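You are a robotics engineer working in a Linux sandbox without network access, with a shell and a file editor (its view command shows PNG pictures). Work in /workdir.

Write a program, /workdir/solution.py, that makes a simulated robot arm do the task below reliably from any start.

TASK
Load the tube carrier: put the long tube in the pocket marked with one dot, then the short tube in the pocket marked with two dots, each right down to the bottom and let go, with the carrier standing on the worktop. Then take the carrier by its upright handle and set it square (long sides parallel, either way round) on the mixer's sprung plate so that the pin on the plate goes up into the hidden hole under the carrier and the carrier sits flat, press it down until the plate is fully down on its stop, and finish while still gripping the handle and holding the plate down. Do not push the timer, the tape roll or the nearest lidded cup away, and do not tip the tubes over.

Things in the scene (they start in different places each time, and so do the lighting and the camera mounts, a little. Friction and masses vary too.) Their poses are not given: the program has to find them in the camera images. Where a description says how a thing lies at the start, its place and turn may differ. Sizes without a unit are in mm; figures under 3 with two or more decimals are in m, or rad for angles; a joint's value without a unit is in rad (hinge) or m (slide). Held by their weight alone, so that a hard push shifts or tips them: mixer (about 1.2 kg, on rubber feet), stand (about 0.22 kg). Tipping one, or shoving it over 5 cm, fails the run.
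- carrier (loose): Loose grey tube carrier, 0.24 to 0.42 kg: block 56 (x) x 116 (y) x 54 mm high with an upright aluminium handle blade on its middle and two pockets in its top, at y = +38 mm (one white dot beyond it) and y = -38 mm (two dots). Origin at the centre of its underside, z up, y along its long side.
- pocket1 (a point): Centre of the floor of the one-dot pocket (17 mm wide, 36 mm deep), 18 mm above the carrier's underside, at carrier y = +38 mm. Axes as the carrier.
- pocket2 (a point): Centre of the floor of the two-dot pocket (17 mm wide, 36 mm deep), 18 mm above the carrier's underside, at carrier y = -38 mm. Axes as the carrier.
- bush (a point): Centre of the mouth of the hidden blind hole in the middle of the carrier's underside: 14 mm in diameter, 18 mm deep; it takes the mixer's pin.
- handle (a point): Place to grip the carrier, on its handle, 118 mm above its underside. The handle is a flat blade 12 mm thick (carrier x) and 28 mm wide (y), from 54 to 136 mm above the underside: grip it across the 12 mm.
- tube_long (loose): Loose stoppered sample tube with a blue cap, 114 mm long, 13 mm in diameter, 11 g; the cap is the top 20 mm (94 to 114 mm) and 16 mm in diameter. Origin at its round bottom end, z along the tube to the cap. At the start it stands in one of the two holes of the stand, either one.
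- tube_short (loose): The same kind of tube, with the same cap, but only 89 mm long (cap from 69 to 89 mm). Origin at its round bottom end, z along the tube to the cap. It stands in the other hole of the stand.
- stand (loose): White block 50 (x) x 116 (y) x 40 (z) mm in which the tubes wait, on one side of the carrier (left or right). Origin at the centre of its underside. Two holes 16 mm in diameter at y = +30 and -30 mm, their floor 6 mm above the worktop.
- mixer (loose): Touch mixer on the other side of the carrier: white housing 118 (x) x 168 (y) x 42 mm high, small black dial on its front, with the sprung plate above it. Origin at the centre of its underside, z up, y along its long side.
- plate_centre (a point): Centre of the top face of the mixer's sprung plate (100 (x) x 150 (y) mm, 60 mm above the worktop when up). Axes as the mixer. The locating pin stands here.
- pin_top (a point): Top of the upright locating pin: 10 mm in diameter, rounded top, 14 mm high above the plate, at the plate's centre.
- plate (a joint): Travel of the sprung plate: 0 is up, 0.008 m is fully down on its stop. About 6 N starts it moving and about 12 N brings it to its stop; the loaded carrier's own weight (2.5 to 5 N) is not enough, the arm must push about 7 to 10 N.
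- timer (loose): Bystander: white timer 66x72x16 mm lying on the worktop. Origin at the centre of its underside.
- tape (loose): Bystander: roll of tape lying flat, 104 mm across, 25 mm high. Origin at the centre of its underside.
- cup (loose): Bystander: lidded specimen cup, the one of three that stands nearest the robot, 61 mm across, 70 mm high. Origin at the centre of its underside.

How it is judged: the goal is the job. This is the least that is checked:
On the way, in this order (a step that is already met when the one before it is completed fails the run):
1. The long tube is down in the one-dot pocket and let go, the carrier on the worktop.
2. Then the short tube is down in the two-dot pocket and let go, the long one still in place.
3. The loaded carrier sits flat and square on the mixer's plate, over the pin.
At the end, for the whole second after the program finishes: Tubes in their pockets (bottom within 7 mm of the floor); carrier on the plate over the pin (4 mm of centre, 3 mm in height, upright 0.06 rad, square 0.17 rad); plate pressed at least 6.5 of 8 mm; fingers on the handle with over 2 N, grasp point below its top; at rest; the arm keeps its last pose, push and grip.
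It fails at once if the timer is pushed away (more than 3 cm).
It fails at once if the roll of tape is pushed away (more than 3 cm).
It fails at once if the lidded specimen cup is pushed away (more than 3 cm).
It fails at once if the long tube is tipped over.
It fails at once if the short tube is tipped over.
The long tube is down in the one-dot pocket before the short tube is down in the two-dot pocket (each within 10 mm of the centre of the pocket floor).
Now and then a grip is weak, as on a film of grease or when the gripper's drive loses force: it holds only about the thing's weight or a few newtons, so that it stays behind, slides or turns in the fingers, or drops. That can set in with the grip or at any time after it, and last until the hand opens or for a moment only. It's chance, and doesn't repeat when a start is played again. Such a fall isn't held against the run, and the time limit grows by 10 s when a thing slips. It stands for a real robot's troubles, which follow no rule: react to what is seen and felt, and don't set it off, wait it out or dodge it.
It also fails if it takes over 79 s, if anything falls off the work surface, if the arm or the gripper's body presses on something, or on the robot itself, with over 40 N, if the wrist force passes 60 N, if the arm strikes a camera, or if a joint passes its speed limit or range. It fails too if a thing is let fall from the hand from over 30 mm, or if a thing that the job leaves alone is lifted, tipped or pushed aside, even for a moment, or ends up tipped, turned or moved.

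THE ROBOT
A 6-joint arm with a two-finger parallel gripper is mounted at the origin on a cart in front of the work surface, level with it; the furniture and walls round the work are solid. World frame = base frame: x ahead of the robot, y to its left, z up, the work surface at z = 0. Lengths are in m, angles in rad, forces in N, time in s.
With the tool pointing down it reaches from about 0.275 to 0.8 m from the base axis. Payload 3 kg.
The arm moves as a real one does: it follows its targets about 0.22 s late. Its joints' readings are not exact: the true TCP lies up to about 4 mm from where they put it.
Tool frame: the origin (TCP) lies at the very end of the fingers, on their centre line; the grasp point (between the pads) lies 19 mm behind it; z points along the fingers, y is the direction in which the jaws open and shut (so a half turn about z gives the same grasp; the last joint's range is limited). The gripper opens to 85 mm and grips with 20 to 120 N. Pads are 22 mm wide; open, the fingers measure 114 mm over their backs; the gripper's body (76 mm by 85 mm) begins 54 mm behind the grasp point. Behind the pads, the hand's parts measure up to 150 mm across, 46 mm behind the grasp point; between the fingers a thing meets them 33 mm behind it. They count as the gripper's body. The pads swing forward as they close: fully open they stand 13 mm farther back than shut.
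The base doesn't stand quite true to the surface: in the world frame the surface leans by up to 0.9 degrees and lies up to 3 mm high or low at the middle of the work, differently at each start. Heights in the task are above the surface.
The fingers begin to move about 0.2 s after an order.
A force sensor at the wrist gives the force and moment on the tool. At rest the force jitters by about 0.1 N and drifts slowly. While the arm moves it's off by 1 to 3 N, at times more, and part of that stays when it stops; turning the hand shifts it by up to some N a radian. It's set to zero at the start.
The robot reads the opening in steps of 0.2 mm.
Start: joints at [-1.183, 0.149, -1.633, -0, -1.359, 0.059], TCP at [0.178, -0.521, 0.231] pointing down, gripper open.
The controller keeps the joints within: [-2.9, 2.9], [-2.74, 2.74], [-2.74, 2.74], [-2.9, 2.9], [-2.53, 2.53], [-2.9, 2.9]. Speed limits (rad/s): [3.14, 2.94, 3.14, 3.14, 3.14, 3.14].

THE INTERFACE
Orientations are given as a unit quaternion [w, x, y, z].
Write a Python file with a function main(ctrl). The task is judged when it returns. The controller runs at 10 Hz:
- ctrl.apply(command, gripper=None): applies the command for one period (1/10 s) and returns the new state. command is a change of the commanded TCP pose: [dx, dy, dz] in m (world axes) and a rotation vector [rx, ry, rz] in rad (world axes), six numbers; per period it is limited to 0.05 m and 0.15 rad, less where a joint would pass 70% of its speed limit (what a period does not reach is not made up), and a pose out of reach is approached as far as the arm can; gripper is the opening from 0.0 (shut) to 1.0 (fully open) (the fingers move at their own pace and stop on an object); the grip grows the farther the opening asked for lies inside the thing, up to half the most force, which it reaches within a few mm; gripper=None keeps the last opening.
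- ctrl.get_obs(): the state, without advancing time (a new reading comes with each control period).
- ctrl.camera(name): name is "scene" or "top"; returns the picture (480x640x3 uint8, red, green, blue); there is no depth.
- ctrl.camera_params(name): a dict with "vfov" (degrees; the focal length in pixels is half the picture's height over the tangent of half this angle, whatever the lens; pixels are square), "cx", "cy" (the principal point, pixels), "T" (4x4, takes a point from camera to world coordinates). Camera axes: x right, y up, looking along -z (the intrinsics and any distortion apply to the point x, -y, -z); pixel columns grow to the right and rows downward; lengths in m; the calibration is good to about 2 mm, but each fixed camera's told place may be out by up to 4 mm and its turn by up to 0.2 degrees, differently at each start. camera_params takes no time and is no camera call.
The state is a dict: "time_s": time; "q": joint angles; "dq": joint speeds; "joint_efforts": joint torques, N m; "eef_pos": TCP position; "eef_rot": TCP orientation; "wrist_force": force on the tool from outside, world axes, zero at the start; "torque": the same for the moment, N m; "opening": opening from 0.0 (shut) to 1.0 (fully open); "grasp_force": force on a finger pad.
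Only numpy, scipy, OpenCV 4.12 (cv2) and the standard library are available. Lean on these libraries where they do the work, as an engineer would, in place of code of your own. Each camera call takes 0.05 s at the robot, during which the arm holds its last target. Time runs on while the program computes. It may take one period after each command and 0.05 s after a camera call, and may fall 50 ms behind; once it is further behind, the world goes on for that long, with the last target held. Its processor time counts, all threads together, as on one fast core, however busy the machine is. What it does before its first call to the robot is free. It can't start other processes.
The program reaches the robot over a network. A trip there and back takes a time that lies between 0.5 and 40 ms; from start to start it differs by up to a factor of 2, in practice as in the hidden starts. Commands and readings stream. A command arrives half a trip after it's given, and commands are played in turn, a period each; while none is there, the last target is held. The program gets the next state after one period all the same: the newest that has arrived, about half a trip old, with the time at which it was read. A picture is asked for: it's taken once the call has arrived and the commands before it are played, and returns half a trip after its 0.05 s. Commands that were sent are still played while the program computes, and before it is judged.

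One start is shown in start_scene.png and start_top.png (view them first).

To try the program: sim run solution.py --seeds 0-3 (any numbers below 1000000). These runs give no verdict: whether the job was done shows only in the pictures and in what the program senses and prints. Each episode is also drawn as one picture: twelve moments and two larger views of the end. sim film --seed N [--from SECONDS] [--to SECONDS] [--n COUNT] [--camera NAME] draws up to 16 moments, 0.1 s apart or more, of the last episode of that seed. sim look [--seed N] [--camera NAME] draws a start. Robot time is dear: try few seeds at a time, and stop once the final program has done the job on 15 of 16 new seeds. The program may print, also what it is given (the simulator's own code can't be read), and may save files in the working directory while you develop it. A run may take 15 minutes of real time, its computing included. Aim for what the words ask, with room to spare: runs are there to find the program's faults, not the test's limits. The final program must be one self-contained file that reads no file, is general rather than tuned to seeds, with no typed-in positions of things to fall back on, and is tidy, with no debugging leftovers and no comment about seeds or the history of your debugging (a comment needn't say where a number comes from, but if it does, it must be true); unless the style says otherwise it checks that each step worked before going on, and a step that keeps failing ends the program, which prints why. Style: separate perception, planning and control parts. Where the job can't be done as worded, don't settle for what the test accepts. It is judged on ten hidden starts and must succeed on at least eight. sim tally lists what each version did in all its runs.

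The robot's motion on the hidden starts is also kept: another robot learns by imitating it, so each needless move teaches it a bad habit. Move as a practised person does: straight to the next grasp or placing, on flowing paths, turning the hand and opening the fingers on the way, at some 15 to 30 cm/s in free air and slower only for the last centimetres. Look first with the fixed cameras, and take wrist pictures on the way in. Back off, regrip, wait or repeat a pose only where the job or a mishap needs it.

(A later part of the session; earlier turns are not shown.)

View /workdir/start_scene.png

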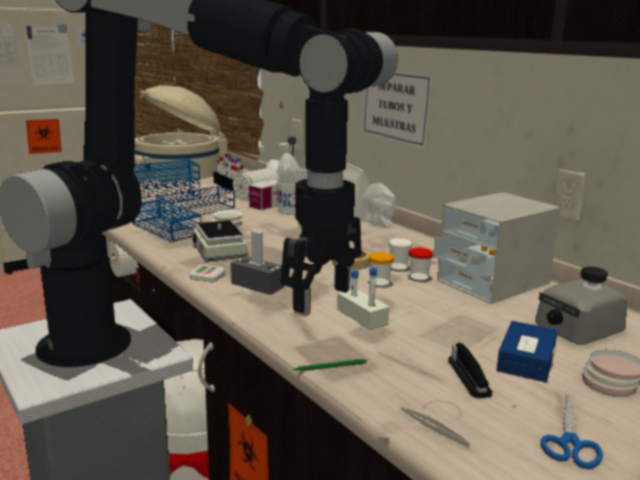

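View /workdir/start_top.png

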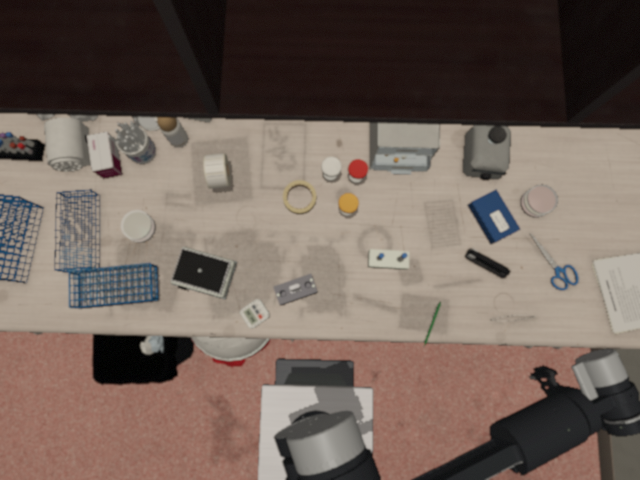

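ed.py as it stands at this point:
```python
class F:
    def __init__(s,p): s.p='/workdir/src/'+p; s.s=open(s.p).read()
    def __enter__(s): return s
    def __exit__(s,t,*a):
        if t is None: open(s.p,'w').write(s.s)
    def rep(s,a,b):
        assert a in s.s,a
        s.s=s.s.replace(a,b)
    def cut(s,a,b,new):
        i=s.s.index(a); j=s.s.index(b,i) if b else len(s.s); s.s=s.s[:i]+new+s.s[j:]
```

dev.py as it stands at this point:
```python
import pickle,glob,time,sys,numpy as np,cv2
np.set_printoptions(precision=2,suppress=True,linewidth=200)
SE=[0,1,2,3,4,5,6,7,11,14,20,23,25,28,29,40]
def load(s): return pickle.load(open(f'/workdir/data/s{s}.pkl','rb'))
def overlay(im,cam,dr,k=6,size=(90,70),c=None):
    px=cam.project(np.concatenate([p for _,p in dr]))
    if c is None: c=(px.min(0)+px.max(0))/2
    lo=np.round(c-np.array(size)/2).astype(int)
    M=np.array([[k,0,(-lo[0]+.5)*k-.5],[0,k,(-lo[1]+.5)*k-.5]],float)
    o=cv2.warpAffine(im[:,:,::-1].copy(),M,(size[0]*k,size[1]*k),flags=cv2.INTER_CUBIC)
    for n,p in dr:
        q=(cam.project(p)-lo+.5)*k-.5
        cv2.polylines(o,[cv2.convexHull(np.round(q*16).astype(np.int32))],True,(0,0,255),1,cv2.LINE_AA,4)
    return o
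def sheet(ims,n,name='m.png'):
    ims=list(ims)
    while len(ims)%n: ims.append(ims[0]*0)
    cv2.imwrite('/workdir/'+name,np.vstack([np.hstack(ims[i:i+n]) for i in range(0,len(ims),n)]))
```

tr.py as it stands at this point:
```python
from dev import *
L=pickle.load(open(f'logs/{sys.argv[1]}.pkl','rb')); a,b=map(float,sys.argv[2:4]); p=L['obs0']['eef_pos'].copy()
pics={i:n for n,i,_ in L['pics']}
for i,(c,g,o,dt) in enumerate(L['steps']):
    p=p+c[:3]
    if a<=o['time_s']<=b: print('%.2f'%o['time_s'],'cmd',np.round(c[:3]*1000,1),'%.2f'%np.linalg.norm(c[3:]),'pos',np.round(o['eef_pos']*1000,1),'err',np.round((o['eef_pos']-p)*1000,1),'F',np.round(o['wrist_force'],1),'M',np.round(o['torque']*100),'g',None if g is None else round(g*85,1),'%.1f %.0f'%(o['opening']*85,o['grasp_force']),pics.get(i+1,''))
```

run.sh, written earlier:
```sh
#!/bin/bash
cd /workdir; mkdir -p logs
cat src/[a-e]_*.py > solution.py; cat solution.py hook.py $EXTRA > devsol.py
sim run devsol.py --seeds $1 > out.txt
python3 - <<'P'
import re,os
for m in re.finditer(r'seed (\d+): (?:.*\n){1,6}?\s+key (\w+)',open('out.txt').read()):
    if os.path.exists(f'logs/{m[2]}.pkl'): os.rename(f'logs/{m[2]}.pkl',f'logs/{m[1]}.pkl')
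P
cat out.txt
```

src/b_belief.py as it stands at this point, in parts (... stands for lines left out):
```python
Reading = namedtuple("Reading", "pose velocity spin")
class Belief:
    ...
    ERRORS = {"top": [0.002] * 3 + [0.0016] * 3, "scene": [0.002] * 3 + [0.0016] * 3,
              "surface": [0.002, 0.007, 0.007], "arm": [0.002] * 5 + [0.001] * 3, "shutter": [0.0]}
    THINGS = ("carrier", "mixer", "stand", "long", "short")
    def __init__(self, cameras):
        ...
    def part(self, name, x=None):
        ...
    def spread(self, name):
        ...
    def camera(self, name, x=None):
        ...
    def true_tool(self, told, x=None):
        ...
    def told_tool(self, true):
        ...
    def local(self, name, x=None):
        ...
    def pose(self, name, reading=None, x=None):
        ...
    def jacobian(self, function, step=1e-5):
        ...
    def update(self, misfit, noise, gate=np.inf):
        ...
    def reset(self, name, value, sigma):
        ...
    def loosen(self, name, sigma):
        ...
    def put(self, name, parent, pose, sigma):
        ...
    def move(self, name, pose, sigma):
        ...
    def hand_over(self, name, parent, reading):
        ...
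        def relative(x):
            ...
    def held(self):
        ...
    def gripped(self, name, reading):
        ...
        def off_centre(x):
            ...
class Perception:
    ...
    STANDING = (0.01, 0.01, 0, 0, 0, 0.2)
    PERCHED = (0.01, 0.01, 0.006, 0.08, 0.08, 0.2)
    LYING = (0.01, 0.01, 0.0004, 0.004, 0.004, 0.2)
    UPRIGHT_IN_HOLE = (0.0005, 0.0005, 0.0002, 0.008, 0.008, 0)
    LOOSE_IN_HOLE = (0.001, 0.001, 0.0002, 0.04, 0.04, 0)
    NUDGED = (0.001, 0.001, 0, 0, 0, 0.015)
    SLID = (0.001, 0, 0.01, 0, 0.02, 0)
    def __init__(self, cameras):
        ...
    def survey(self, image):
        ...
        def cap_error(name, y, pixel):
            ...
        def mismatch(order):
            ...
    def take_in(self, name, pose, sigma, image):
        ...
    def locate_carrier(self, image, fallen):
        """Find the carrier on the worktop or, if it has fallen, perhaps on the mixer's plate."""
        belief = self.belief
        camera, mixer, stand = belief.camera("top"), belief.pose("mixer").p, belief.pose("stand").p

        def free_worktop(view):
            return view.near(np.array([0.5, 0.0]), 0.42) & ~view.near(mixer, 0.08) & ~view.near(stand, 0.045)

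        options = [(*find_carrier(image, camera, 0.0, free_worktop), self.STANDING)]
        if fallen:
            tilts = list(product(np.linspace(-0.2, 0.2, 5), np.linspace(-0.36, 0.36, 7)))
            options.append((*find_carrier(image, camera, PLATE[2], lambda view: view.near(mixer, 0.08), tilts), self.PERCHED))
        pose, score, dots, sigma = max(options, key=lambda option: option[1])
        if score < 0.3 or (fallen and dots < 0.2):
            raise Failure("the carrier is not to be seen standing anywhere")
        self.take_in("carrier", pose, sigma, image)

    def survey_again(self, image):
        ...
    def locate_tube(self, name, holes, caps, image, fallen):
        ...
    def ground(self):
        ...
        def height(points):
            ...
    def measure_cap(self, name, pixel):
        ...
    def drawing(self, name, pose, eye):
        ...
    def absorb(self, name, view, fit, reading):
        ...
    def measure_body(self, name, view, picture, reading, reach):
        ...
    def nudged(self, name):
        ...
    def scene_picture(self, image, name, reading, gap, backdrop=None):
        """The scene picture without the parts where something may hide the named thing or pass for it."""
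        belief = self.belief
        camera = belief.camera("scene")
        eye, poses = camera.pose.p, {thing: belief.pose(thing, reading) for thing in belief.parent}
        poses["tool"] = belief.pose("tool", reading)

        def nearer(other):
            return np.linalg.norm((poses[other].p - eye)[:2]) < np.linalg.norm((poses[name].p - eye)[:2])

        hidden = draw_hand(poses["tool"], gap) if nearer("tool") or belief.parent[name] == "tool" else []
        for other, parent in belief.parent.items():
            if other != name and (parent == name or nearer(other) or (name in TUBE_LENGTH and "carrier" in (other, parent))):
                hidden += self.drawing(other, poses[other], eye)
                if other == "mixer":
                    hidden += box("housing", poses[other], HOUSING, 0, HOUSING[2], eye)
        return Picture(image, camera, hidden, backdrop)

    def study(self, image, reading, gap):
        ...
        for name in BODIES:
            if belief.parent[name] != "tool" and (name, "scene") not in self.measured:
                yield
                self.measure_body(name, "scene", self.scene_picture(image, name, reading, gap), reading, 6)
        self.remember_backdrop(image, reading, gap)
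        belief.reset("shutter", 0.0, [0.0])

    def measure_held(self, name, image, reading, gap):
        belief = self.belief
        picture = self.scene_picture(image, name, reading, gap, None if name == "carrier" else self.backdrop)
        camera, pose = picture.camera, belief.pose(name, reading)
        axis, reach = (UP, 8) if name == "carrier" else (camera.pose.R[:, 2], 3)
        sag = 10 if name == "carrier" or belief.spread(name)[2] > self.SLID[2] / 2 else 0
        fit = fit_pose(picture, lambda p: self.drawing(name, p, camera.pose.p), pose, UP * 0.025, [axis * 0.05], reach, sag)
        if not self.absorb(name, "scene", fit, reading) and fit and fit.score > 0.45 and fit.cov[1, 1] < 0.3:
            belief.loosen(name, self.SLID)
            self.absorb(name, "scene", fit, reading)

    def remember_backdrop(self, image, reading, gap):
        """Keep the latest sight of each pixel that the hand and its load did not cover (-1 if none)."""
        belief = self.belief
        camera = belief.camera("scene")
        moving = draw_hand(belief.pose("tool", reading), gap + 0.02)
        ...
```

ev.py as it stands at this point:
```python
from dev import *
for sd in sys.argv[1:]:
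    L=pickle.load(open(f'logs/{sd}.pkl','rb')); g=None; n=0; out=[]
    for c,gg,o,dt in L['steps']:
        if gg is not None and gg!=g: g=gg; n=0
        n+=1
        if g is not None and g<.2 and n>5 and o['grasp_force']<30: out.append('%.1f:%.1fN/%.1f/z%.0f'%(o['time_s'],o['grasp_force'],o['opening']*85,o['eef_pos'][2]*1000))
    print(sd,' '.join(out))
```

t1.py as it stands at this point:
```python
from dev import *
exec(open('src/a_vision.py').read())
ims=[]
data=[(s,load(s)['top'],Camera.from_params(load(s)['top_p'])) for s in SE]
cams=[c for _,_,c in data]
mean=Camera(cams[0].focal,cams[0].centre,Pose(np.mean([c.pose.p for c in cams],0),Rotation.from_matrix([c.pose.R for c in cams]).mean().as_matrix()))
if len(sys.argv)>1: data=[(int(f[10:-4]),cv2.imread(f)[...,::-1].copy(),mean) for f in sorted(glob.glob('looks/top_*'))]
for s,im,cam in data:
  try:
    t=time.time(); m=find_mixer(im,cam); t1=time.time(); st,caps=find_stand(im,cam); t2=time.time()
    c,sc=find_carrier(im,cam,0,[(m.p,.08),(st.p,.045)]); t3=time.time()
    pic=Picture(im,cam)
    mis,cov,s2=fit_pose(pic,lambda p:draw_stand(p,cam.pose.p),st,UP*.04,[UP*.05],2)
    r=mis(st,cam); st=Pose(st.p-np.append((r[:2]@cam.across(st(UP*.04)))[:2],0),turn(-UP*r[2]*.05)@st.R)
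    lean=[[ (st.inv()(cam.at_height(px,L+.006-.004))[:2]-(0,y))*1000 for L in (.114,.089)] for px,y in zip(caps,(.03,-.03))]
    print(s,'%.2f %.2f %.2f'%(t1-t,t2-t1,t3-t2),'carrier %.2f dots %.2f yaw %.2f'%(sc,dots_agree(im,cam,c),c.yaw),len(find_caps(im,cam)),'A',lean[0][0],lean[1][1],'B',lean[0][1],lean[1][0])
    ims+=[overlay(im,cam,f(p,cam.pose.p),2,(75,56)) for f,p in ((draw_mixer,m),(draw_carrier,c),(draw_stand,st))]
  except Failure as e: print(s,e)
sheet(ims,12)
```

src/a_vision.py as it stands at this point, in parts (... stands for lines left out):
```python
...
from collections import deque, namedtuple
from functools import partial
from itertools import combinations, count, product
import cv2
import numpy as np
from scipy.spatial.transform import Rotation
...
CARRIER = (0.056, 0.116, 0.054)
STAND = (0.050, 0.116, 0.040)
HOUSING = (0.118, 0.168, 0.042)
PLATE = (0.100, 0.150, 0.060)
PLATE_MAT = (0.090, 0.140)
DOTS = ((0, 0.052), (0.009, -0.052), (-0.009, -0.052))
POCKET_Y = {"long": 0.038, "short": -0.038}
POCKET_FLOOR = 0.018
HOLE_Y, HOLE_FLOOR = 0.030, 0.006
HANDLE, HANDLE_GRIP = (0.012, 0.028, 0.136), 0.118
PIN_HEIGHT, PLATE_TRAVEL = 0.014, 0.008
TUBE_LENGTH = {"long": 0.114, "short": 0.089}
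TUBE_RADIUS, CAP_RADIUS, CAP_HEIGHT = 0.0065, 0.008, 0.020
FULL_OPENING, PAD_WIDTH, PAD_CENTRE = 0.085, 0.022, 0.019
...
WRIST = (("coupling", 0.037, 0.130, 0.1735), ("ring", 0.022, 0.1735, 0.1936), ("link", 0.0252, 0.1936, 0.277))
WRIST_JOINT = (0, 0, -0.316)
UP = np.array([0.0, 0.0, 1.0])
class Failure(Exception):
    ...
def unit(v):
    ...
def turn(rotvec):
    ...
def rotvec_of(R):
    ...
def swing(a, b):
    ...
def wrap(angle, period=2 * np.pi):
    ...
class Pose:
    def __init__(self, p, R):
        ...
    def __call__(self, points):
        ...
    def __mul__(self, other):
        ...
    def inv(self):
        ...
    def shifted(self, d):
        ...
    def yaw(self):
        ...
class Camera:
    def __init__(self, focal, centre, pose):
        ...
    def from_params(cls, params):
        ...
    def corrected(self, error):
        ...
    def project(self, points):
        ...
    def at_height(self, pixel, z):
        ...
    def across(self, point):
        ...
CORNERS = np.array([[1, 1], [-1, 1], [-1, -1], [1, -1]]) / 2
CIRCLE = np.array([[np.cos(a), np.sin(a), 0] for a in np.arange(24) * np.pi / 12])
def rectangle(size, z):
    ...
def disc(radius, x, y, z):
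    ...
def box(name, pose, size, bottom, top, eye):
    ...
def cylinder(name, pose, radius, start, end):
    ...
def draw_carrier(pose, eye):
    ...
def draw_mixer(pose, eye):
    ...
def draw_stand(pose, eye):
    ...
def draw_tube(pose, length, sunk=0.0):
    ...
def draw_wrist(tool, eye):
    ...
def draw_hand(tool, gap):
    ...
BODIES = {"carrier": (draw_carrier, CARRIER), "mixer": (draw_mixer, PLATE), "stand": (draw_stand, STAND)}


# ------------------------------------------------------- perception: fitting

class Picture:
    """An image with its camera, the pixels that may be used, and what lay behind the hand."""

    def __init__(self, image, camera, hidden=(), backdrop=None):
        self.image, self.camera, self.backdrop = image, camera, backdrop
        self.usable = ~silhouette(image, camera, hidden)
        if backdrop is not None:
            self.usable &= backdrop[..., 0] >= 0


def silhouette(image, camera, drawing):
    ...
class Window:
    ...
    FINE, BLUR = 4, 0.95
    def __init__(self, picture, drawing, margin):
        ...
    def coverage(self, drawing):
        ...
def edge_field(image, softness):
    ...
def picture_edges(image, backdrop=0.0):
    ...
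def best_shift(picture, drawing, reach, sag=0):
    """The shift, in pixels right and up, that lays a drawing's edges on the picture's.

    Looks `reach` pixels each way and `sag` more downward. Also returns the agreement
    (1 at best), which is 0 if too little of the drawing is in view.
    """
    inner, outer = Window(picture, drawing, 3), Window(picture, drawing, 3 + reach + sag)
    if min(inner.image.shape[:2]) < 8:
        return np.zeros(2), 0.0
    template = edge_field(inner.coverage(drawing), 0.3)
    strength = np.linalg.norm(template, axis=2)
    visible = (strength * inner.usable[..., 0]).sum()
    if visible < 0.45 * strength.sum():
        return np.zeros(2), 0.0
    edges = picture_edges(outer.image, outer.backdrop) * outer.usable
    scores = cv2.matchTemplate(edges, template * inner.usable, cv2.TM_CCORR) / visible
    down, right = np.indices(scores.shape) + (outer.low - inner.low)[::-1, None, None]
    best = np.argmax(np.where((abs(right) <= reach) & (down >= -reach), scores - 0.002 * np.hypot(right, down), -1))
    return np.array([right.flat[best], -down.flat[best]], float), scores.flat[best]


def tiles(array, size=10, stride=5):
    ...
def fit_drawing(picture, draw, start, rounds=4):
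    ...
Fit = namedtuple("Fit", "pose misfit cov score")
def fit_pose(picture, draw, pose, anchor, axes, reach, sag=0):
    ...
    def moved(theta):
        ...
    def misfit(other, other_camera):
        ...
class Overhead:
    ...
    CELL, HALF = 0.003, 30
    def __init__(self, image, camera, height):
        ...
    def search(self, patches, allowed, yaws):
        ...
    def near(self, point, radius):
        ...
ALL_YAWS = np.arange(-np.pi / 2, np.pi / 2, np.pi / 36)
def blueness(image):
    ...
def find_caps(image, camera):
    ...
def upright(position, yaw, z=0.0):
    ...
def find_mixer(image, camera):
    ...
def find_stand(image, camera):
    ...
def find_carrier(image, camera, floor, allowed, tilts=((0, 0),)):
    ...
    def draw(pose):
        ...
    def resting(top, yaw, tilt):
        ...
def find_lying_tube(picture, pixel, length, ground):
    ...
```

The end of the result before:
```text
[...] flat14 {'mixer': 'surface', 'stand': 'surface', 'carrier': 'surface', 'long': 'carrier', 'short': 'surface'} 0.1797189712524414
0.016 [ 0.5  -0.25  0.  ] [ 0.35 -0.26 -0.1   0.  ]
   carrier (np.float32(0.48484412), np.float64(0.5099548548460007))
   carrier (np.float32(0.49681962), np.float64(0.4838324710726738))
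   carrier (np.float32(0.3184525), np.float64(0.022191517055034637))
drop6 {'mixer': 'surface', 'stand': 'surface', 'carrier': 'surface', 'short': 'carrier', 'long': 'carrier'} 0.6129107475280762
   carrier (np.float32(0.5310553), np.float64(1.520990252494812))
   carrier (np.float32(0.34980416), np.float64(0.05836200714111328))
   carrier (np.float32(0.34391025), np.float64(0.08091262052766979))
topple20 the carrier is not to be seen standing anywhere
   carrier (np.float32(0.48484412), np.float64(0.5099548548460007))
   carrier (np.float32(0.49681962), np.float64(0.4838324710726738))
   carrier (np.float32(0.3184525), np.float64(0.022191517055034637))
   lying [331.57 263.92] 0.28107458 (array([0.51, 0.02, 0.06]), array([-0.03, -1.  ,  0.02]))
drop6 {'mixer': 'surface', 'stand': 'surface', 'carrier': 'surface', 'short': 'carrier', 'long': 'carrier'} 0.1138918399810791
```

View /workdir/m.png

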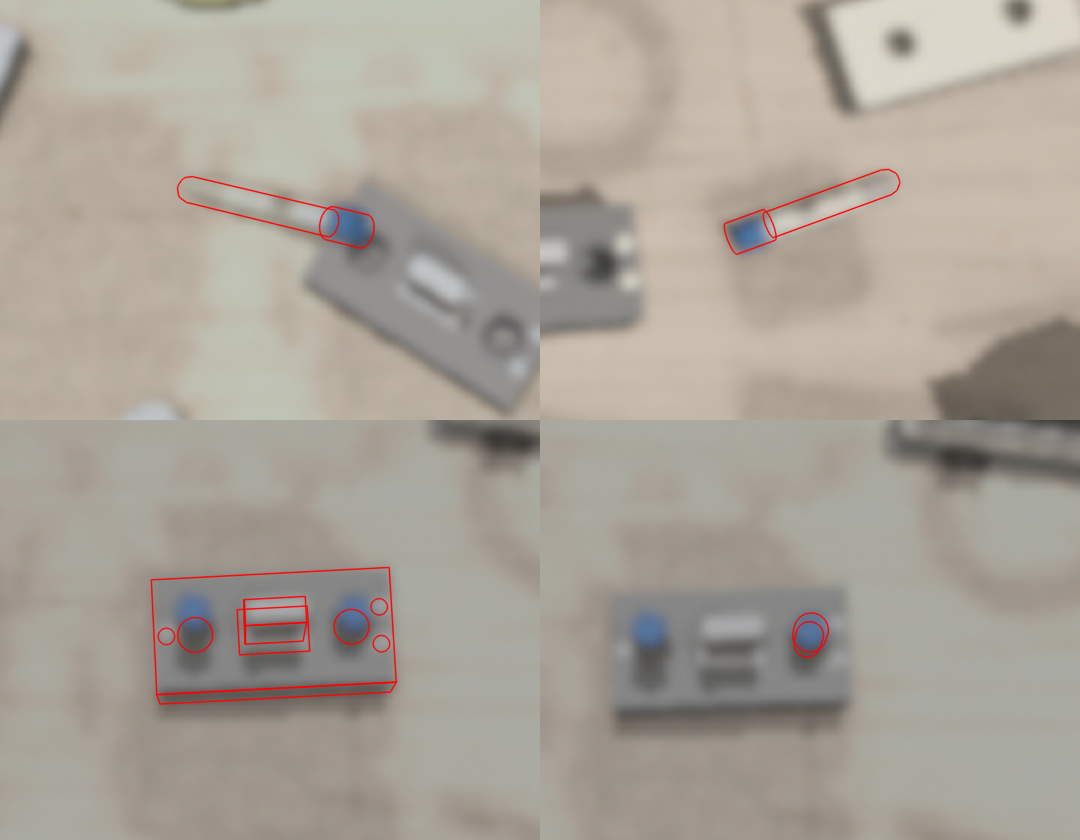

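```bash
cd /workdir; python3 - <<'E'
from ed import F
with F('b_belief.py') as f:
    f.rep('if score < 0.3 or (fallen and dots < 0.2):','if score < (0.45 if fallen and dots < 0.2 else 0.3):')
E
python3 - <<'E'
from dev import *
for sd in (7,11):
    L=pickle.load(open(f'logs/{sd}.pkl','rb')); k=[i for i,s in enumerate(L['steps']) if s[1]==0][-1]
    print([(i,round(s[2]['eef_pos'][1]*1000),round(s[2]['eef_pos'][2]*1000)) for i,s in enumerate(L['steps'][k:])][14::2])
E
cat > inject.json <<'E'
{"4":{"drop":{"long":{"at":12,"for":3}}},
 "14":{"drop":{"short":{"at":9,"for":3}}},
 "7":{"drop":{"carrier":{"at":20,"for":3}}},
 "11":{"drop":{"carrier":{"at":36,"for":15,"by":-0.0001}}}}
E
EXTRA=inject.py ./run.sh 4,7,11,14; sim tally | tail -2
```

```text
[(14, 154, 214), (16, 199, 214), (18, 243, 214), (20, 282, 213), (22, 297, 202), (24, 300, 191), (26, 301, 187), (28, 301, 181), (30, 301, 177), (32, 301, 173), (34, 301, 169), (36, 301, 165), (38, 301, 161), (40, 301, 158), (42, 301, 157), (44, 301, 157), (46, 301, 157), (48, 302, 157)]
[(14, -56, 207), (16, -93, 208), (18, -125, 205), (20, -140, 191), (22, -144, 184), (24, -144, 182), (26, -144, 178), (28, -144, 172), (30, -144, 167), (32, -144, 163), (34, -144, 159), (36, -145, 155), (38, -145, 153), (40, -145, 151), (42, -145, 151), (44, -145, 151), (46, -145, 151)]
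seed 4: ran (43.01 s, 0.42 s of it while the program computed)
  peaks : {'wrist_N': 16.54, 'joint_speed': 0.33}
        INJECT open long 6.1333 [0.57 0.2  0.19]
      6.6 s  long: the grip went weak on the way; checking how it hangs
      6.8 s  long: slipped out of the fingers
        see long scene none
        see long scene none
        touch h 36.6 aside [0. 0. 0.] [ 1.81  1.63 17.09]
     20.4 s  long: it meets the pocket's rim; trying beside it
        see long scene none
        touch h 1.0 aside [1.68 2.61 0.  ] [ 0.92 -0.14 11.99]
     24.3 s  the long tube is in its pocket
        touch h 1.0 aside [0. 0. 0.] [-1.27  0.65 15.9 ]
     34.6 s  the short tube is in its pocket
        press True h -8.7 aside [-0.01 -0.08  0.  ] [-2.66 -0.45 19.77]
        see carrier scene none
        on plate [ 0.79 -0.78 -8.68] in hand [-0.07  0.   99.99]
     41.7 s  done: holding the plate on its stop with 20 N
        moved {'stand': ([0.9, -1.2], -0.1), 'mixer': ([2.3, -1.0], -0.0)}
    slowest periods [0.05 0.05 0.06 0.2 ]
seed 7: ran (37.53 s, 0.28 s of it while the program computed)
  peaks : {'wrist_N': 19.62, 'joint_speed': 0.35}
        see long scene none
      5.7 s  long: the grip went weak on the way; checking how it hangs
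        see long scene none
        touch h 30.4 aside [0. 0. 0.] [-3.19 -0.42 16.82]
      8.8 s  long: it meets the pocket's rim; trying beside it
        see long scene none
        touch h 31.1 aside [1.75 2.56 0.  ] [-1.44 -0.15 14.37]
     11.0 s  long: it meets the pocket's rim; trying beside it
        see long scene none
        touch h 31.1 aside [-1.75 -2.56  0.  ] [-1.57 -0.02 13.16]
     13.1 s  long: it meets the pocket's rim; trying beside it
        see long scene none
        touch h -4.5 aside [-1.35  2.8   0.  ] [-1.5  -0.99 11.67]
     18.3 s  the long tube is in its pocket
        touch h 0.8 aside [0. 0. 0.] [-1.24 -0.3  10.19]
     27.0 s  the short tube is in its pocket
        INJECT open carrier 30.875 [0.45 0.27 0.21]
        see carrier scene REJECT score 0.48 misfit [-1.17 11.24  0.51] sd [0.24 0.2  0.32]  ('in hand', array([-0.28, -0.  , 99.32]), array([0.04, 0.  ]))
        on plate [-0.36 -1.29 -2.97] in hand [  0.34  -0.01 129.72]
        press False h -13.7 aside [ 0.04 -0.21  0.  ] [ 0.21 -0.14  7.87]
        see carrier scene REJECT score 0.34 misfit [-2.84 -1.3  -0.48] sd [0.34 0.24 0.57]  ('in hand', array([  0.34,  -0.01, 129.72]), array([ 0.25, -0.  ]))
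        on plate [  1.48  -0.13 -14.02] in hand [  0.34  -0.01 129.72]
     33.9 s  carrier: the fingers slid on the handle; gripping anew
        on plate [ 1.16 -0.13 -0.  ] in hand [ 0.95 -0.   99.83]
        press True h -9.7 aside [ 1.48 -1.02  0.  ] [ 0.16 -2.71 19.46]
        see carrier scene none
        on plate [ 2.65 -1.09 -9.78] in hand [ 0.97 -0.   99.82]
     36.2 s  done: holding the plate on its stop with 19 N
        moved {'stand': ([-2.5, -0.5], 0.1), 'mixer': ([-2.0, -2.0], -0.5)}
    slowest periods [0.05 0.05 0.06 0.06]
seed 11: ran (34.05 s, 0.28 s of it while the program computed)
  peaks : {'wrist_N': 21.72, 'joint_speed': 0.34}
        touch h 0.9 aside [0. 0. 0.] [-0.83  0.01  8.57]
     11.1 s  the long tube is in its pocket
     14.5 s  short: weak grip; setting it back to grip anew
     15.9 s  short: weak grip; setting it back to grip anew
        touch h 1.2 aside [0. 0. 0.] [-1.58  0.06 10.01]
     24.0 s  the short tube is in its pocket
        INJECT open carrier 29.55 [ 0.47 -0.15  0.16]
        press False h -6.3 aside [ 0.03 -0.01  0.  ] [-0.07  0.16  8.75]
        on plate [ 0.74 -0.92 -7.79] in hand [ 0.   -0.1  99.95]
     30.0 s  carrier: the fingers slid on the handle; gripping anew
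        on plate [ 0.64 -0.92 -0.  ] in hand [-0.61 -0.   99.21]
        press True h -8.1 aside [-1.74  2.74  0.  ] [-2.17  4.06 21.87]
        see carrier scene none
        on plate [ 2.74 -0.98 -8.13] in hand [-0.71 -0.   99.24]
     32.8 s  done: holding the plate on its stop with 21 N
        moved {'stand': ([3.9, 0.8], 0.8), 'mixer': ([3.4, -0.6], 0.2)}
    slowest periods [0.05 0.05 0.06 0.06]
seed 14: ran (40.84 s, 0.46 s of it while the program computed)
  peaks : {'wrist_N': 15.33, 'joint_speed': 0.36}
        touch h -0.4 aside [0. 0. 0.] [-1.85 -0.11 15.87]
     10.0 s  the long tube is in its pocket
        INJECT open short 13.9 [ 0.6  -0.37  0.16]
     14.5 s  short: slipped out of the fingers
        see short scene none
        see short scene none
        touch h 0.9 aside [-0.02 -0.03  0.  ] [-1.24 -0.39 10.75]
     29.4 s  the short tube is in its pocket
        press True h -8.0 aside [-0.08 -0.11  0.  ] [-4.14 -1.95 16.49]
        see carrier scene none
        on plate [ 0.69 -0.56 -7.94] in hand [  0.53  -0.03 100.06]
     39.5 s  done: holding the plate on its stop with 16 N
        moved {'stand': ([0.0, -4.1], 0.0), 'mixer': ([0.7, -4.3], 0.1)}
    slowest periods [0.05 0.06 0.06 0.22]
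seed 4 drawn, picture: /workdir/pics/film_41_4.png
seed 7 drawn, picture: /workdir/pics/film_41_7.png
seed 11 drawn, picture: /workdir/pics/film_41_11.png
seed 14 drawn, picture: /workdir/pics/film_41_14.png
4 run
version 9, devsol.py: 4 runs, on seeds 4,7,11,14; peak wrist force 22 N, highest fall 69 mm, largest shift of a thing to be left alone 1 mm
The program as it stands hasn't run.
```

```bash
cd /workdir; cat > replay.py <<'E'
"""Replays logged readings through the current program (valid while it issues the same calls)."""
from dev import *
src=''.join(open(f).read() for f in sorted(glob.glob('src/[a-e]_*.py')))
exec(src); ims=[]
_fp=fit_pose; _mh=Perception.measure_held; cur=[None]
def fit_pose(picture,draw,pose,*a,**k):
    r=_fp(picture,draw,pose,*a,**k)
    if cur[0]:
        sh,sc=best_shift(picture,draw(pose),*a[2:],**k)
        im=picture.image.copy(); im[~picture.usable,1]=im[~picture.usable,1]//2+60
        o=overlay(im,picture.camera,draw(r.pose if r else pose),4,(64,76)); cv2.putText(o,f'{sd} {cur[0]} {sc:.2f} {sh}',(2,12),0,.45,(0,255,255)); ims.append(o)
        print(sd,cur[0],'%.2f'%sc,sh,None if r is None else (r.misfit(pose,picture.camera),np.sqrt(np.diag(r.cov))))
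    return r
def mh(s,name,*a):
    cur[0]=name; _mh(s,name,*a); cur[0]=None
Perception.measure_held=mh
class C:
    def __init__(s,L): s.L=L; s.k=0; s.p=0
    def get_obs(s): return s.L['obs0']
    def camera_params(s,n): return s.L['cams'][n]
    def apply(s,a,g=None):
        s.k+=1; return s.L['steps'][s.k-1][2]
    def camera(s,n):
        m,k,im=s.L['pics'][s.p]; s.p+=1
        assert m==n; s.k=k; return im
for sd in sys.argv[1:]:
    try: main(C(pickle.load(open(f'logs/{sd}.pkl','rb'))))
    except (AssertionError,IndexError): print('diverged')
sheet(ims,7)
E
OMP_NUM_THREADS=1 python3 replay.py 7 4 14 ; python3 ev.py 7 11; python3 tr.py 7 5.0 6.6 | cut -c1-160
```

View /workdir/m.png

```text
7 long 0.00 [0. 0.] None
  5.7 s  long: the grip went weak on the way; checking how it hangs
7 long 0.00 [0. 0.] None
  8.8 s  long: it meets the pocket's rim; trying beside it
7 long 0.00 [0. 0.] None
 11.0 s  long: it meets the pocket's rim; trying beside it
7 long 0.00 [0. 0.] None
 13.1 s  long: it meets the pocket's rim; trying beside it
7 long 0.00 [0. 0.] None
 18.3 s  the long tube is in its pocket
7 short 0.41 [0. 0.] (array([-0.59, -1.05,  0.82]), array([0.34, 0.22, 0.8 ]))
7 short 0.46 [0. 0.] (array([ 0.42, -0.35, -0.17]), array([0.37, 0.24, 1.  ]))
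 27.0 s  the short tube is in its pocket
7 carrier 0.53 [0. 0.] (array([-0.05, -0.46,  0.54]), array([0.19, 0.17, 0.27]))
7 carrier 0.48 [  2. -12.] (array([-1.17, 11.24,  0.51]), array([0.24, 0.2 , 0.32]))
7 carrier 0.34 [3. 1.] (array([-2.84, -1.3 , -0.48]), array([0.34, 0.24, 0.57]))
 33.9 s  carrier: the fingers slid on the handle; gripping anew
7 carrier 0.00 [0. 0.] None
 36.2 s  done: holding the plate on its stop with 19 N
  6.6 s  long: the grip went weak on the way; checking how it hangs
4 long 0.38 [ 0. -5.] (array([-1.58,  8.17, -3.33]), array([0.81, 2.26, 1.35]))
  6.8 s  long: slipped out of the fingers
4 long 0.00 [0. 0.] None
4 long 0.00 [0. 0.] None
 20.4 s  long: it meets the pocket's rim; trying beside it
4 long 0.00 [0. 0.] None
 24.3 s  the long tube is in its pocket
4 short 0.43 [0. 0.] (array([ 0.28, -0.66,  0.89]), array([0.2 , 0.26, 0.33]))
4 short 0.65 [0. 0.] (array([ 0.36, -1.83,  0.07]), array([0.18, 0.77, 0.42]))
 34.6 s  the short tube is in its pocket
4 carrier 0.68 [0. 0.] (array([-0.02,  0.04,  0.35]), array([0.18, 0.22, 0.18]))
4 carrier 0.58 [0. 0.] (array([-0.09,  0.01,  0.07]), array([0.2, 0.2, 0.2]))
4 carrier 0.00 [0. 0.] None
 41.7 s  done: holding the plate on its stop with 20 N
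14 long 0.41 [0. 0.] (array([-0.54, -0.64, -0.09]), array([0.29, 0.42, 0.48]))
14 long 0.46 [ 0. -1.] (array([-0.11, -0.61, -0.05]), array([0.26, 0.25, 0.33]))
 10.0 s  the long tube is in its pocket
 14.5 s  short: slipped out of the fingers
14 short 0.00 [0. 0.] None
14 short 0.00 [0. 0.] None
 29.4 s  the short tube is in its pocket
14 carrier 0.49 [0. 0.] (array([-0.31,  0.17,  0.22]), array([0.19, 0.18, 0.24]))
14 carrier 0.51 [0. 0.] (array([-0.14,  0.15,  0.09]), array([0.21, 0.21, 0.27]))
14 carrier 0.00 [0. 0.] None
 39.5 s  done: holding the plate on its stop with 16 N
7 5.2:4.4N/15.9/z260 5.3:2.5N/15.9/z261 5.4:2.5N/15.9/z262 5.5:2.4N/15.9/z262 5.7:2.4N/15.9/z262 5.8:2.4N/15.9/z261 5.9:2.4N/15.9/z258 6.0:2.4N/15.9/z254 6.2:2.4N/15.9/z245 6.2:2.4N/15.9/z238 6.3:2.4N/15.9/z226 6.5:2.4N/15.9/z213 6.5:2.4N/15.9/z204 6.7:2.4N/15.9/z197 6.8:2.4N/15.9/z193 6.8:2.4N/15.9/z190 7.0:2.4N/15.9/z187 7.0:2.4N/15.9/z183 7.2:2.4N/15.9/z180 7.2:2.4N/15.9/z177 7.3:2.4N/15.9/z174 7.5:2.4N/15.9/z171 7.5:2.4N/15.9/z168 7.7:2.4N/15.9/z165 7.8:2.4N/15.9/z162 7.8:2.4N/15.9/z159 8.0:2.4N/15.9/z156 8.1:2.4N/15.9/z153 8.2:2.4N/15.9/z151 8.2:2.4N/15.9/z149 8.3:2.4N/15.9/z148 8.4:2.5N/15.9/z146 8.6:2.5N/15.9/z144 8.7:2.4N/15.9/z143
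11 14.5:2.2N/15.9/z73 14.6:0.3N/16.2/z73 14.7:0.3N/16.2/z73 15.9:2.2N/15.9/z73 16.0:0.4N/16.2/z73 16.1:0.4N/16.2/z73
5.04 cmd [11.7 23.6  2.5] 0.09 pos [473.  -69.7 248. ] err [-23.1 -52.1 -10.8] F [0.  1.  0.3] M [-3.  2. -1.] g None 13.9 58 
5.14 cmd [11.7 23.6  0. ] 0.09 pos [484.2 -47.8 256.1] err [-23.6 -53.8  -2.7] F [-0.1 -1.3 -0.6] M [-2.  2. -1.] g None 13.9 58 
5.24 cmd [11.7 23.6  0. ] 0.09 pos [495.6 -25.  259.7] err [-23.8 -54.5   0.9] F [ 0.8 -0.2  0.5] M [-1.  1.  1.] g None 15.9 4 
5.34 cmd [11.7 23.6  0. ] 0.09 pos [507.2  -1.6 261.2] err [-24.  -54.7   2.4] F [ 0.3 -2.1 -1.7] M [-1.  2. -2.] g None 15.9 2 
5.44 cmd [10.5 21.2  0. ] 0.08 pos [518.9  21.8 261.9] err [-22.8 -52.5   3.1] F [ 0.1  0.3 -0.7] M [-1.  1. -0.] g None 15.9 2 
5.54 cmd [ 8.4 17.   0. ] 0.07 pos [530.2  44.5 262.2] err [-19.9 -46.8   3.4] F [-0.3  0.5 -0.5] M [-1.  1. -1.] g None 15.9 2 scene
5.69 cmd [ 5.8 11.8 -2.7] 0.05 pos [543.8  72.7 261.9] err [-12.1 -30.5   5.8] F [ 0.7 -0.2 -1.4] M [ 3. -1.  0.] g None 15.9 2 
5.79 cmd [ 2.1  4.2 -2.5] 0.02 pos [549.7  85.6 260.8] err [ -8.3 -21.7   7.2] F [-0.6 -0.2  0.1] M [1. 1. 0.] g None 15.9 2 
5.89 cmd [ 2.1  4.2 -6.5] 0.02 pos [553.6  96.3 258.2] err [ -6.6 -15.2  11.1] F [-0.1  0.7  0.3] M [ 0. -1.  1.] g None 15.9 2 
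5.99 cmd [  0.    0.  -10.5] 0.00 pos [555.3 103.  253.6] err [-4.9 -8.5 16.9] F [-0.5 -0.3  0.2] M [-1.  1.  1.] g None 15.9 2 scene
6.15 cmd [  0.    0.  -12.9] 0.00 pos [560.9 109.7 245.2] err [ 0.7 -1.8 21.4] F [0.3 0.5 0. ] M [-0. -2.  1.] g None 15.9 2 
6.25 cmd [  0.    0.2 -12.9] 0.00 pos [562.3 111.1 238.2] err [ 2.2 -0.5 27.4] F [-0.2  1.   1.1] M [-1. -1. -0.] g None 15.9 2 
6.35 cmd [  0.    0.  -10.5] 0.00 pos [561.6 111.4 225.9] err [ 1.4 -0.2 25.5] F [-0.  -0.2  0.6] M [-0. -0.  0.] g None 15.9 2 
6.45 cmd [ 0.   0.  -6.5] 0.00 pos [560.7 111.4 213.4] err [ 0.5 -0.3 19.5] F [ 0.4  0.4 -0. ] M [-2.  0.  1.] g None 15.9 2 
6.55 cmd [ 0.   0.  -2.5] 0.00 pos [560.4 111.4 203.6] err [ 0.2 -0.2 12.2] F [-0.3  0.2 -0.4] M [-1.  0. -1.] g None 15.9 2
```

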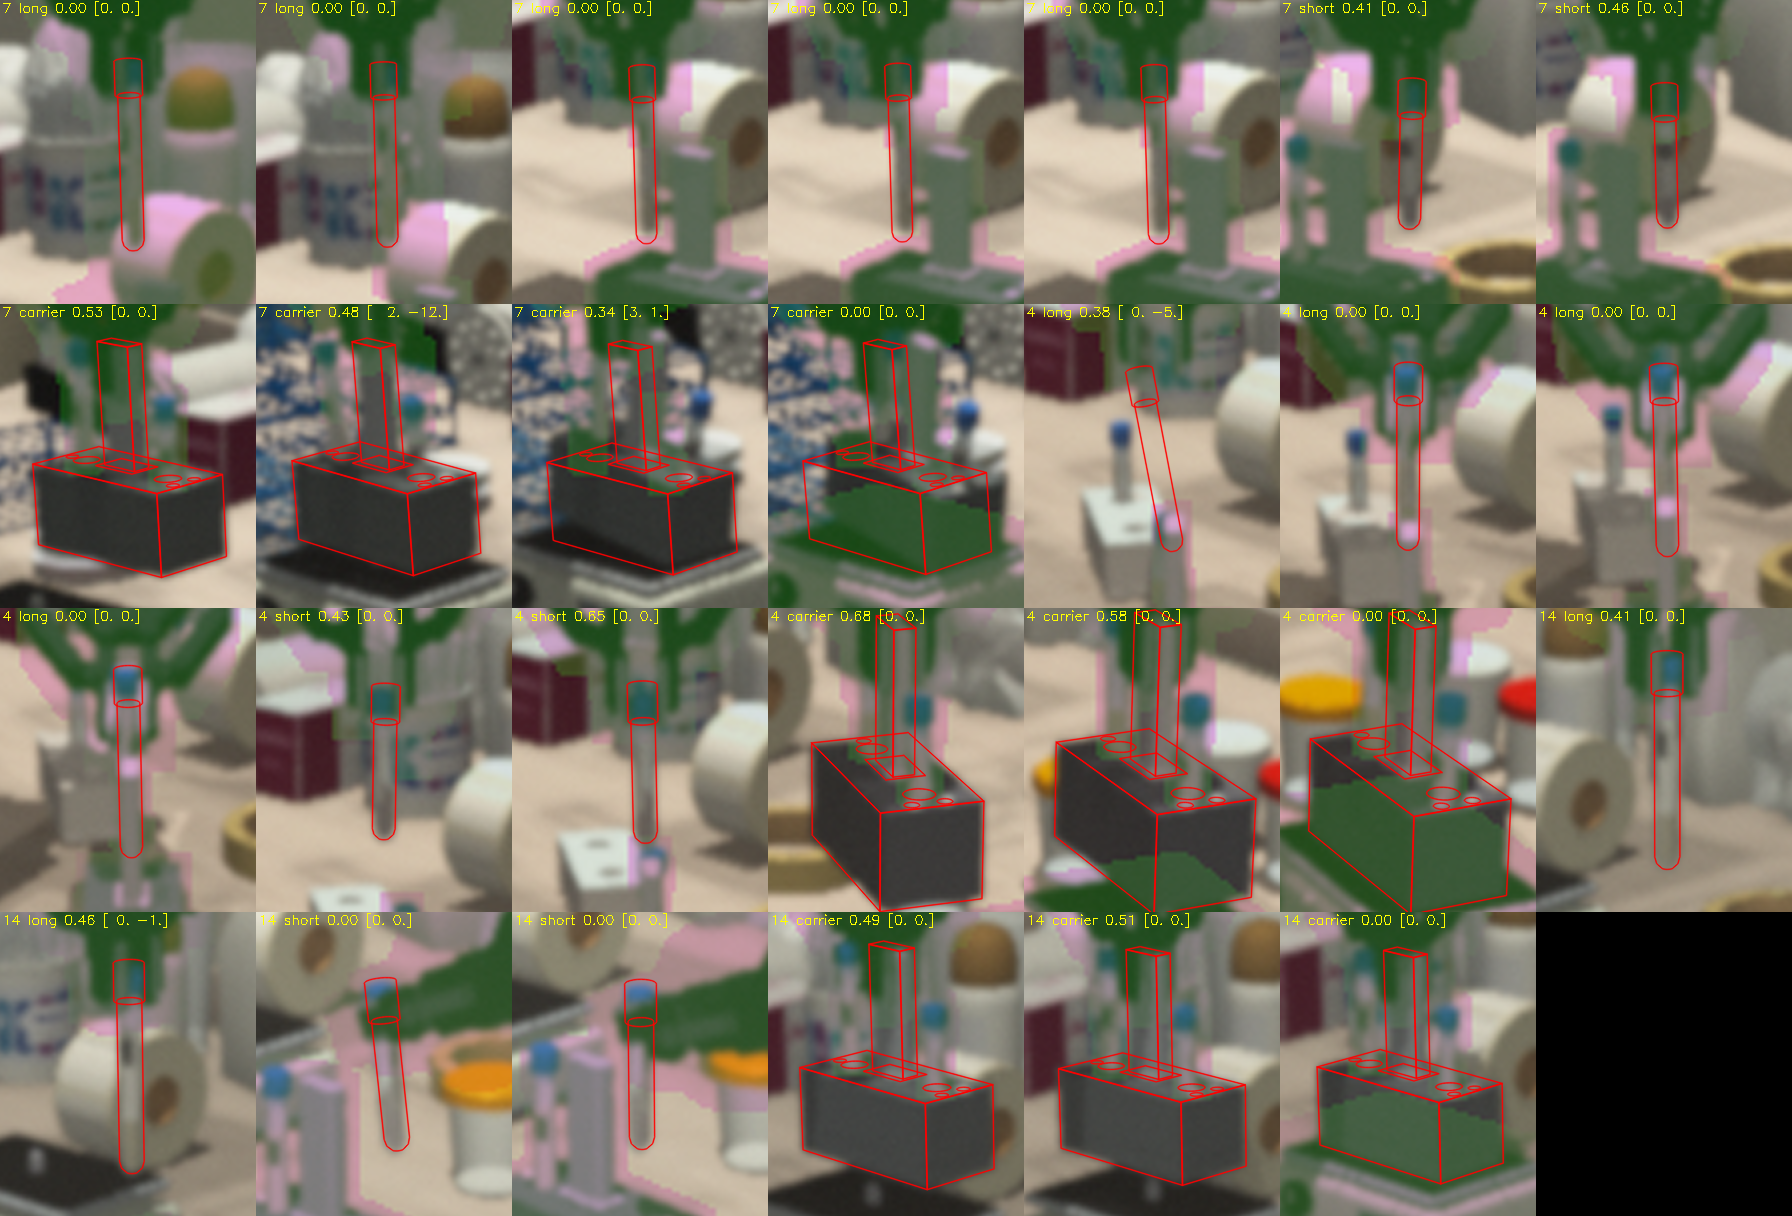

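```bash
cd /workdir; python3 - <<'E'
from ed import F
with F('a_vision.py') as f:
    f.rep('''    def __init__(self, image, camera, hidden=(), backdrop=None):
        self.image, self.camera, self.backdrop = image, camera, backdrop
''','''    def __init__(self, image, camera, hidden=(), backdrop=None, least_visible=0.45):
        self.image, self.camera, self.backdrop, self.least_visible = image, camera, backdrop, least_visible
''')
    f.rep('visible < 0.45 * strength','visible < picture.least_visible * strength')
with F('b_belief.py') as f:
    f.rep('''            if other != name and (parent''','''            if other == name or (other == "mixer" and poses[name].p[2] > HOUSING[2]):
                continue
            if (parent''')
    f.rep('''if (parent == name or nearer(other) or (name in TUBE_LENGTH and "carrier" in (other, parent))):''','''if parent == name or nearer(other) or (name in TUBE_LENGTH and "carrier" in (other, parent)):''')
    f.rep('return Picture(image, camera, hidden, backdrop)','return Picture(image, camera, hidden, backdrop, 0.25 if name in TUBE_LENGTH else 0.45)')
    f.cut('    def measure_held','        if not self.absorb(name, "scene", fit, reading) and fit','''    def measure_held(self, name, image, reading, gap):
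        """See how a thing hangs in the fingers. A clear tube shows best against the remembered backdrop."""
        belief = self.belief
        camera, pose = belief.camera("scene"), belief.pose(name, reading)
        axis, reach, backdrops = (UP, 8, [None]) if name == "carrier" else (camera.pose.R[:, 2], 3, [self.backdrop, None])
        sag = 10 if name == "carrier" or belief.spread(name)[2] > self.SLID[2] / 2 else 0
        fit = None
        for backdrop in backdrops:
            fit = fit or fit_pose(self.scene_picture(image, name, reading, gap, backdrop),
                                  lambda p: self.drawing(name, p, camera.pose.p), pose, UP * 0.025, [axis * 0.05], reach, sag)
''')
E
sed -e 's/^    cur\[0\]=name; _mh.*/    if name!="carrier":\n        b=s.belief; cam=b.camera("scene"); pose=b.pose(name,a[1]); out=[]\n        for bd in (s.backdrop,None):\n            r=_fp(s.scene_picture(a[0],name,a[1],a[2],bd),lambda p:s.drawing(name,p,cam.pose.p),pose,UP*.025,[cam.pose.R[:,2]*.05],3)\n            out.append("none" if r is None else "%.2f %s %s"%(r.score,r.misfit(pose,cam),np.sqrt(np.diag(r.cov))))\n        print(sd,name,"%-52s | %s"%tuple(out))\n    _mh(s,name,*a)/' -e 's/^sheet.*//' replay.py > replay2.py; OMP_NUM_THREADS=1 python3 replay2.py 0 1 2 3 4 5 6 7 11 14 20 2>&1| grep '|'
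```

```text
0 long 0.53 [-0.1  -0.85  0.34] [0.17 0.21 0.23]            | 0.51 [ 0.04 -0.93 -0.32] [0.26 0.39 0.45]
0 long 0.72 [ 0.1  -0.13 -0.37] [0.18 0.39 0.21]            | 0.68 [ 0.23 -0.84 -0.2 ] [0.26 0.65 0.35]
0 long none                                                 | none
0 long 0.64 [-0.21 -0.88 -0.17] [0.27 1.91 0.48]            | 0.60 [-0.43  4.24 -0.3 ] [0.57 4.45 0.76]
0 long none                                                 | none
0 long 0.24 [ 0.01 -6.    0.32] [0.4  1.09 0.93]            | none
0 long none                                                 | none
0 long none                                                 | none
0 long none                                                 | none
0 long none                                                 | none
1 long 0.32 [-0.12 -0.43 -0.27] [0.21 0.23 0.36]            | 0.21 [-0.15  3.   -0.11] [0.64 8.18 1.12]
1 long 0.47 [-0.19 -0.33 -0.26] [0.19 0.49 0.35]            | 0.26 [-0.62  3.99 -1.87] [0.32 2.1  1.09]
1 long 0.29 [-0.28 -0.68 -0.82] [0.23 3.66 0.58]            | 0.22 [-1.    5.    1.35] [4.13 7.02 3.47]
1 long 0.27 [-0.63 -0.15 -0.46] [0.27 2.61 0.61]            | 0.28 [-1.19  3.12  0.9 ] [4.25 6.28 4.63]
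1 long 0.24 [ 0.01 -0.31 -0.43] [0.22 5.73 0.71]            | 0.24 [0.91 3.51 2.32] [0.87 6.33 1.4 ]
1 long none                                                 | none
1 long 0.31 [-1.49 -2.4   0.  ] [0.32 1.45 0.53]            | 0.35 [-1.07  0.22  0.39] [0.56 1.44 1.13]
1 long none                                                 | none
1 long none                                                 | none
1 long none                                                 | none
2 long 0.54 [-0.08 -0.68  0.4 ] [0.17 0.24 0.26]            | 0.55 [-0.04 -0.86  0.46] [0.21 0.45 0.4 ]
2 long 0.37 [-0.52 -0.09 -0.15] [0.21 0.3  0.25]            | 0.30 [1.98 4.   2.24] [0.67 3.8  1.07]
2 short 0.48 [-0.33 -0.65  1.25] [0.28 0.24 0.6 ]            | 0.34 [ 0.62 -0.42 -1.26] [0.35 0.44 1.02]
2 short 0.30 [-0.54  0.42 -0.05] [0.24 0.22 0.44]            | 0.25 [-1.3   0.26 -1.14] [0.81 1.92 1.9 ]
3 long 0.62 [ 0.35 -0.06  0.59] [0.19 0.26 0.31]            | 0.66 [0.04 0.09 1.54] [0.26 0.43 0.35]
3 long 0.56 [ 0.53 -0.21  0.14] [0.19 0.22 0.32]            | 0.60 [ 0.25 -0.37  0.67] [0.23 0.3  0.39]
3 short 0.62 [-0.22 -0.33  0.37] [0.2  0.25 0.44]            | 0.60 [-0.28 -0.36 -0.21] [0.23 0.25 0.56]
3 short 0.81 [ 0.22 -0.15 -0.17] [0.22 0.3  0.42]            | 0.77 [ 0.26 -0.29  0.08] [0.21 0.29 0.4 ]
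4 long 0.36 [-1.04  5.4  -3.07] [0.84 3.14 1.36]            | none
4 long none                                                 | none
4 long none                                                 | none
4 long none                                                 | none
4 short 0.43 [ 0.28 -0.66  0.89] [0.2  0.26 0.33]            | 0.54 [ 0.48 -0.88 -0.22] [0.34 0.29 0.96]
4 short 0.65 [ 0.36 -1.83  0.07] [0.18 0.77 0.42]            | 0.59 [ 0.3  -1.27 -0.13] [0.21 0.93 0.59]
5 long 0.49 [ 0.11 -0.14 -0.63] [0.24 0.35 0.32]            | 0.29 [-0.45 -0.54 -1.11] [0.45 1.18 0.54]
5 long 0.52 [ 0.54 -0.32  0.47] [0.22 0.29 0.42]            | 0.31 [ 0.58  2.82 -2.28] [0.51 3.73 1.19]
5 short 0.57 [-0.04 -0.89 -0.32] [0.22 0.19 0.32]            | 0.52 [-0.24 -0.95 -0.08] [0.38 0.25 0.74]
5 short 0.90 [ 0.23 -0.08 -0.03] [0.19 0.21 0.33]            | 0.84 [0.15 0.06 0.12] [0.2  0.22 0.3 ]
6 long 0.71 [-0.76 -0.71 -0.02] [0.16 0.22 0.2 ]            | 0.70 [-0.75 -1.04  0.02] [0.18 0.43 0.3 ]
6 long 0.79 [ 0.   -0.04 -0.19] [0.17 0.21 0.25]            | 0.76 [-0.04  0.1  -0.26] [0.19 0.49 0.33]
6 short 0.68 [-0.68 -0.88  0.01] [0.22 0.18 0.51]            | 0.46 [-0.87 -1.17  1.18] [0.26 0.48 0.56]
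6 short 0.46 [-0.2  -0.09  0.57] [0.21 0.23 0.48]            | 0.44 [ 0.18 -0.18 -0.59] [0.35 0.29 1.18]
7 long none                                                 | 0.34 [-0.08  0.04  0.39] [0.39 0.7  1.1 ]
7 long none                                                 | none
7 long 0.52 [-0.93 -2.02  0.22] [0.26 3.18 0.47]            | 0.47 [-1.04 -2.79  0.26] [0.2  0.39 0.31]
7 long 0.62 [-0.34 -1.32 -0.05] [0.16 0.26 0.28]            | 0.57 [-0.45 -1.26  0.1 ] [0.21 0.49 0.31]
7 long 0.69 [-0.02  0.22 -0.03] [0.16 0.27 0.28]            | 0.64 [-0.14 -0.01 -0.02] [0.2  0.48 0.32]
7 short 0.42 [ 0.37 -1.14 -0.43] [0.42 0.2  1.23]            | 0.30 [-0.6  -0.81  2.67] [0.37 0.37 0.91]
7 short 0.46 [ 0.36 -0.41 -0.47] [0.32 0.24 0.83]            | 0.26 [-0.76 -0.03  2.76] [0.67 0.61 1.99]
11 long 0.21 [2.23 1.15 1.08] [0.38 0.65 0.64]               | 0.21 [5.02 4.67 3.61] [0.63 2.15 1.28]
11 long 0.46 [-0.54 -0.31 -0.15] [0.22 0.22 0.41]            | 0.47 [-1.41  2.63  0.24] [0.62 4.06 0.85]
11 short 0.27 [ 1.72 -0.66 -1.44] [0.49 0.72 1.73]            | 0.44 [ 2.95  2.43 -0.38] [0.64 1.73 1.22]
11 short 0.36 [-1.57 -0.3   1.56] [0.48 0.33 1.51]            | 0.37 [3.68 3.36 0.11] [0.25 1.49 0.73]
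14 long 0.41 [-0.54 -0.64 -0.09] [0.29 0.42 0.48]            | 0.44 [-0.62 -0.65 -1.65] [0.34 0.67 0.59]
14 long 0.46 [-0.11 -0.61 -0.05] [0.26 0.25 0.33]            | 0.47 [ 0.2  -1.75  0.55] [0.36 1.21 0.43]
14 short 0.71 [0.47 0.29 0.78] [0.2  0.23 0.53]               | 0.69 [0.42 0.29 0.85] [0.22 0.23 0.56]
14 short 0.76 [0.17 0.05 0.41] [0.26 0.37 0.67]               | 0.77 [ 0.24 -0.04  0.12] [0.26 0.21 0.57]
20 long 0.64 [ 0.27 -1.52 -0.06] [0.29 0.3  0.37]            | 0.55 [ 0.54 -1.75 -0.72] [0.27 0.44 0.33]
20 long 0.35 [ 0.13  0.57 -0.54] [0.31 0.28 0.6 ]            | 0.32 [-0.18 -0.13 -0.66] [0.42 0.8  0.87]
20 short 0.42 [-0.25  5.   -0.2 ] [0.5  2.89 1.52]            | 0.39 [-0.38  2.92  1.7 ] [0.47 2.78 1.09]
20 short none                                                 | none
```

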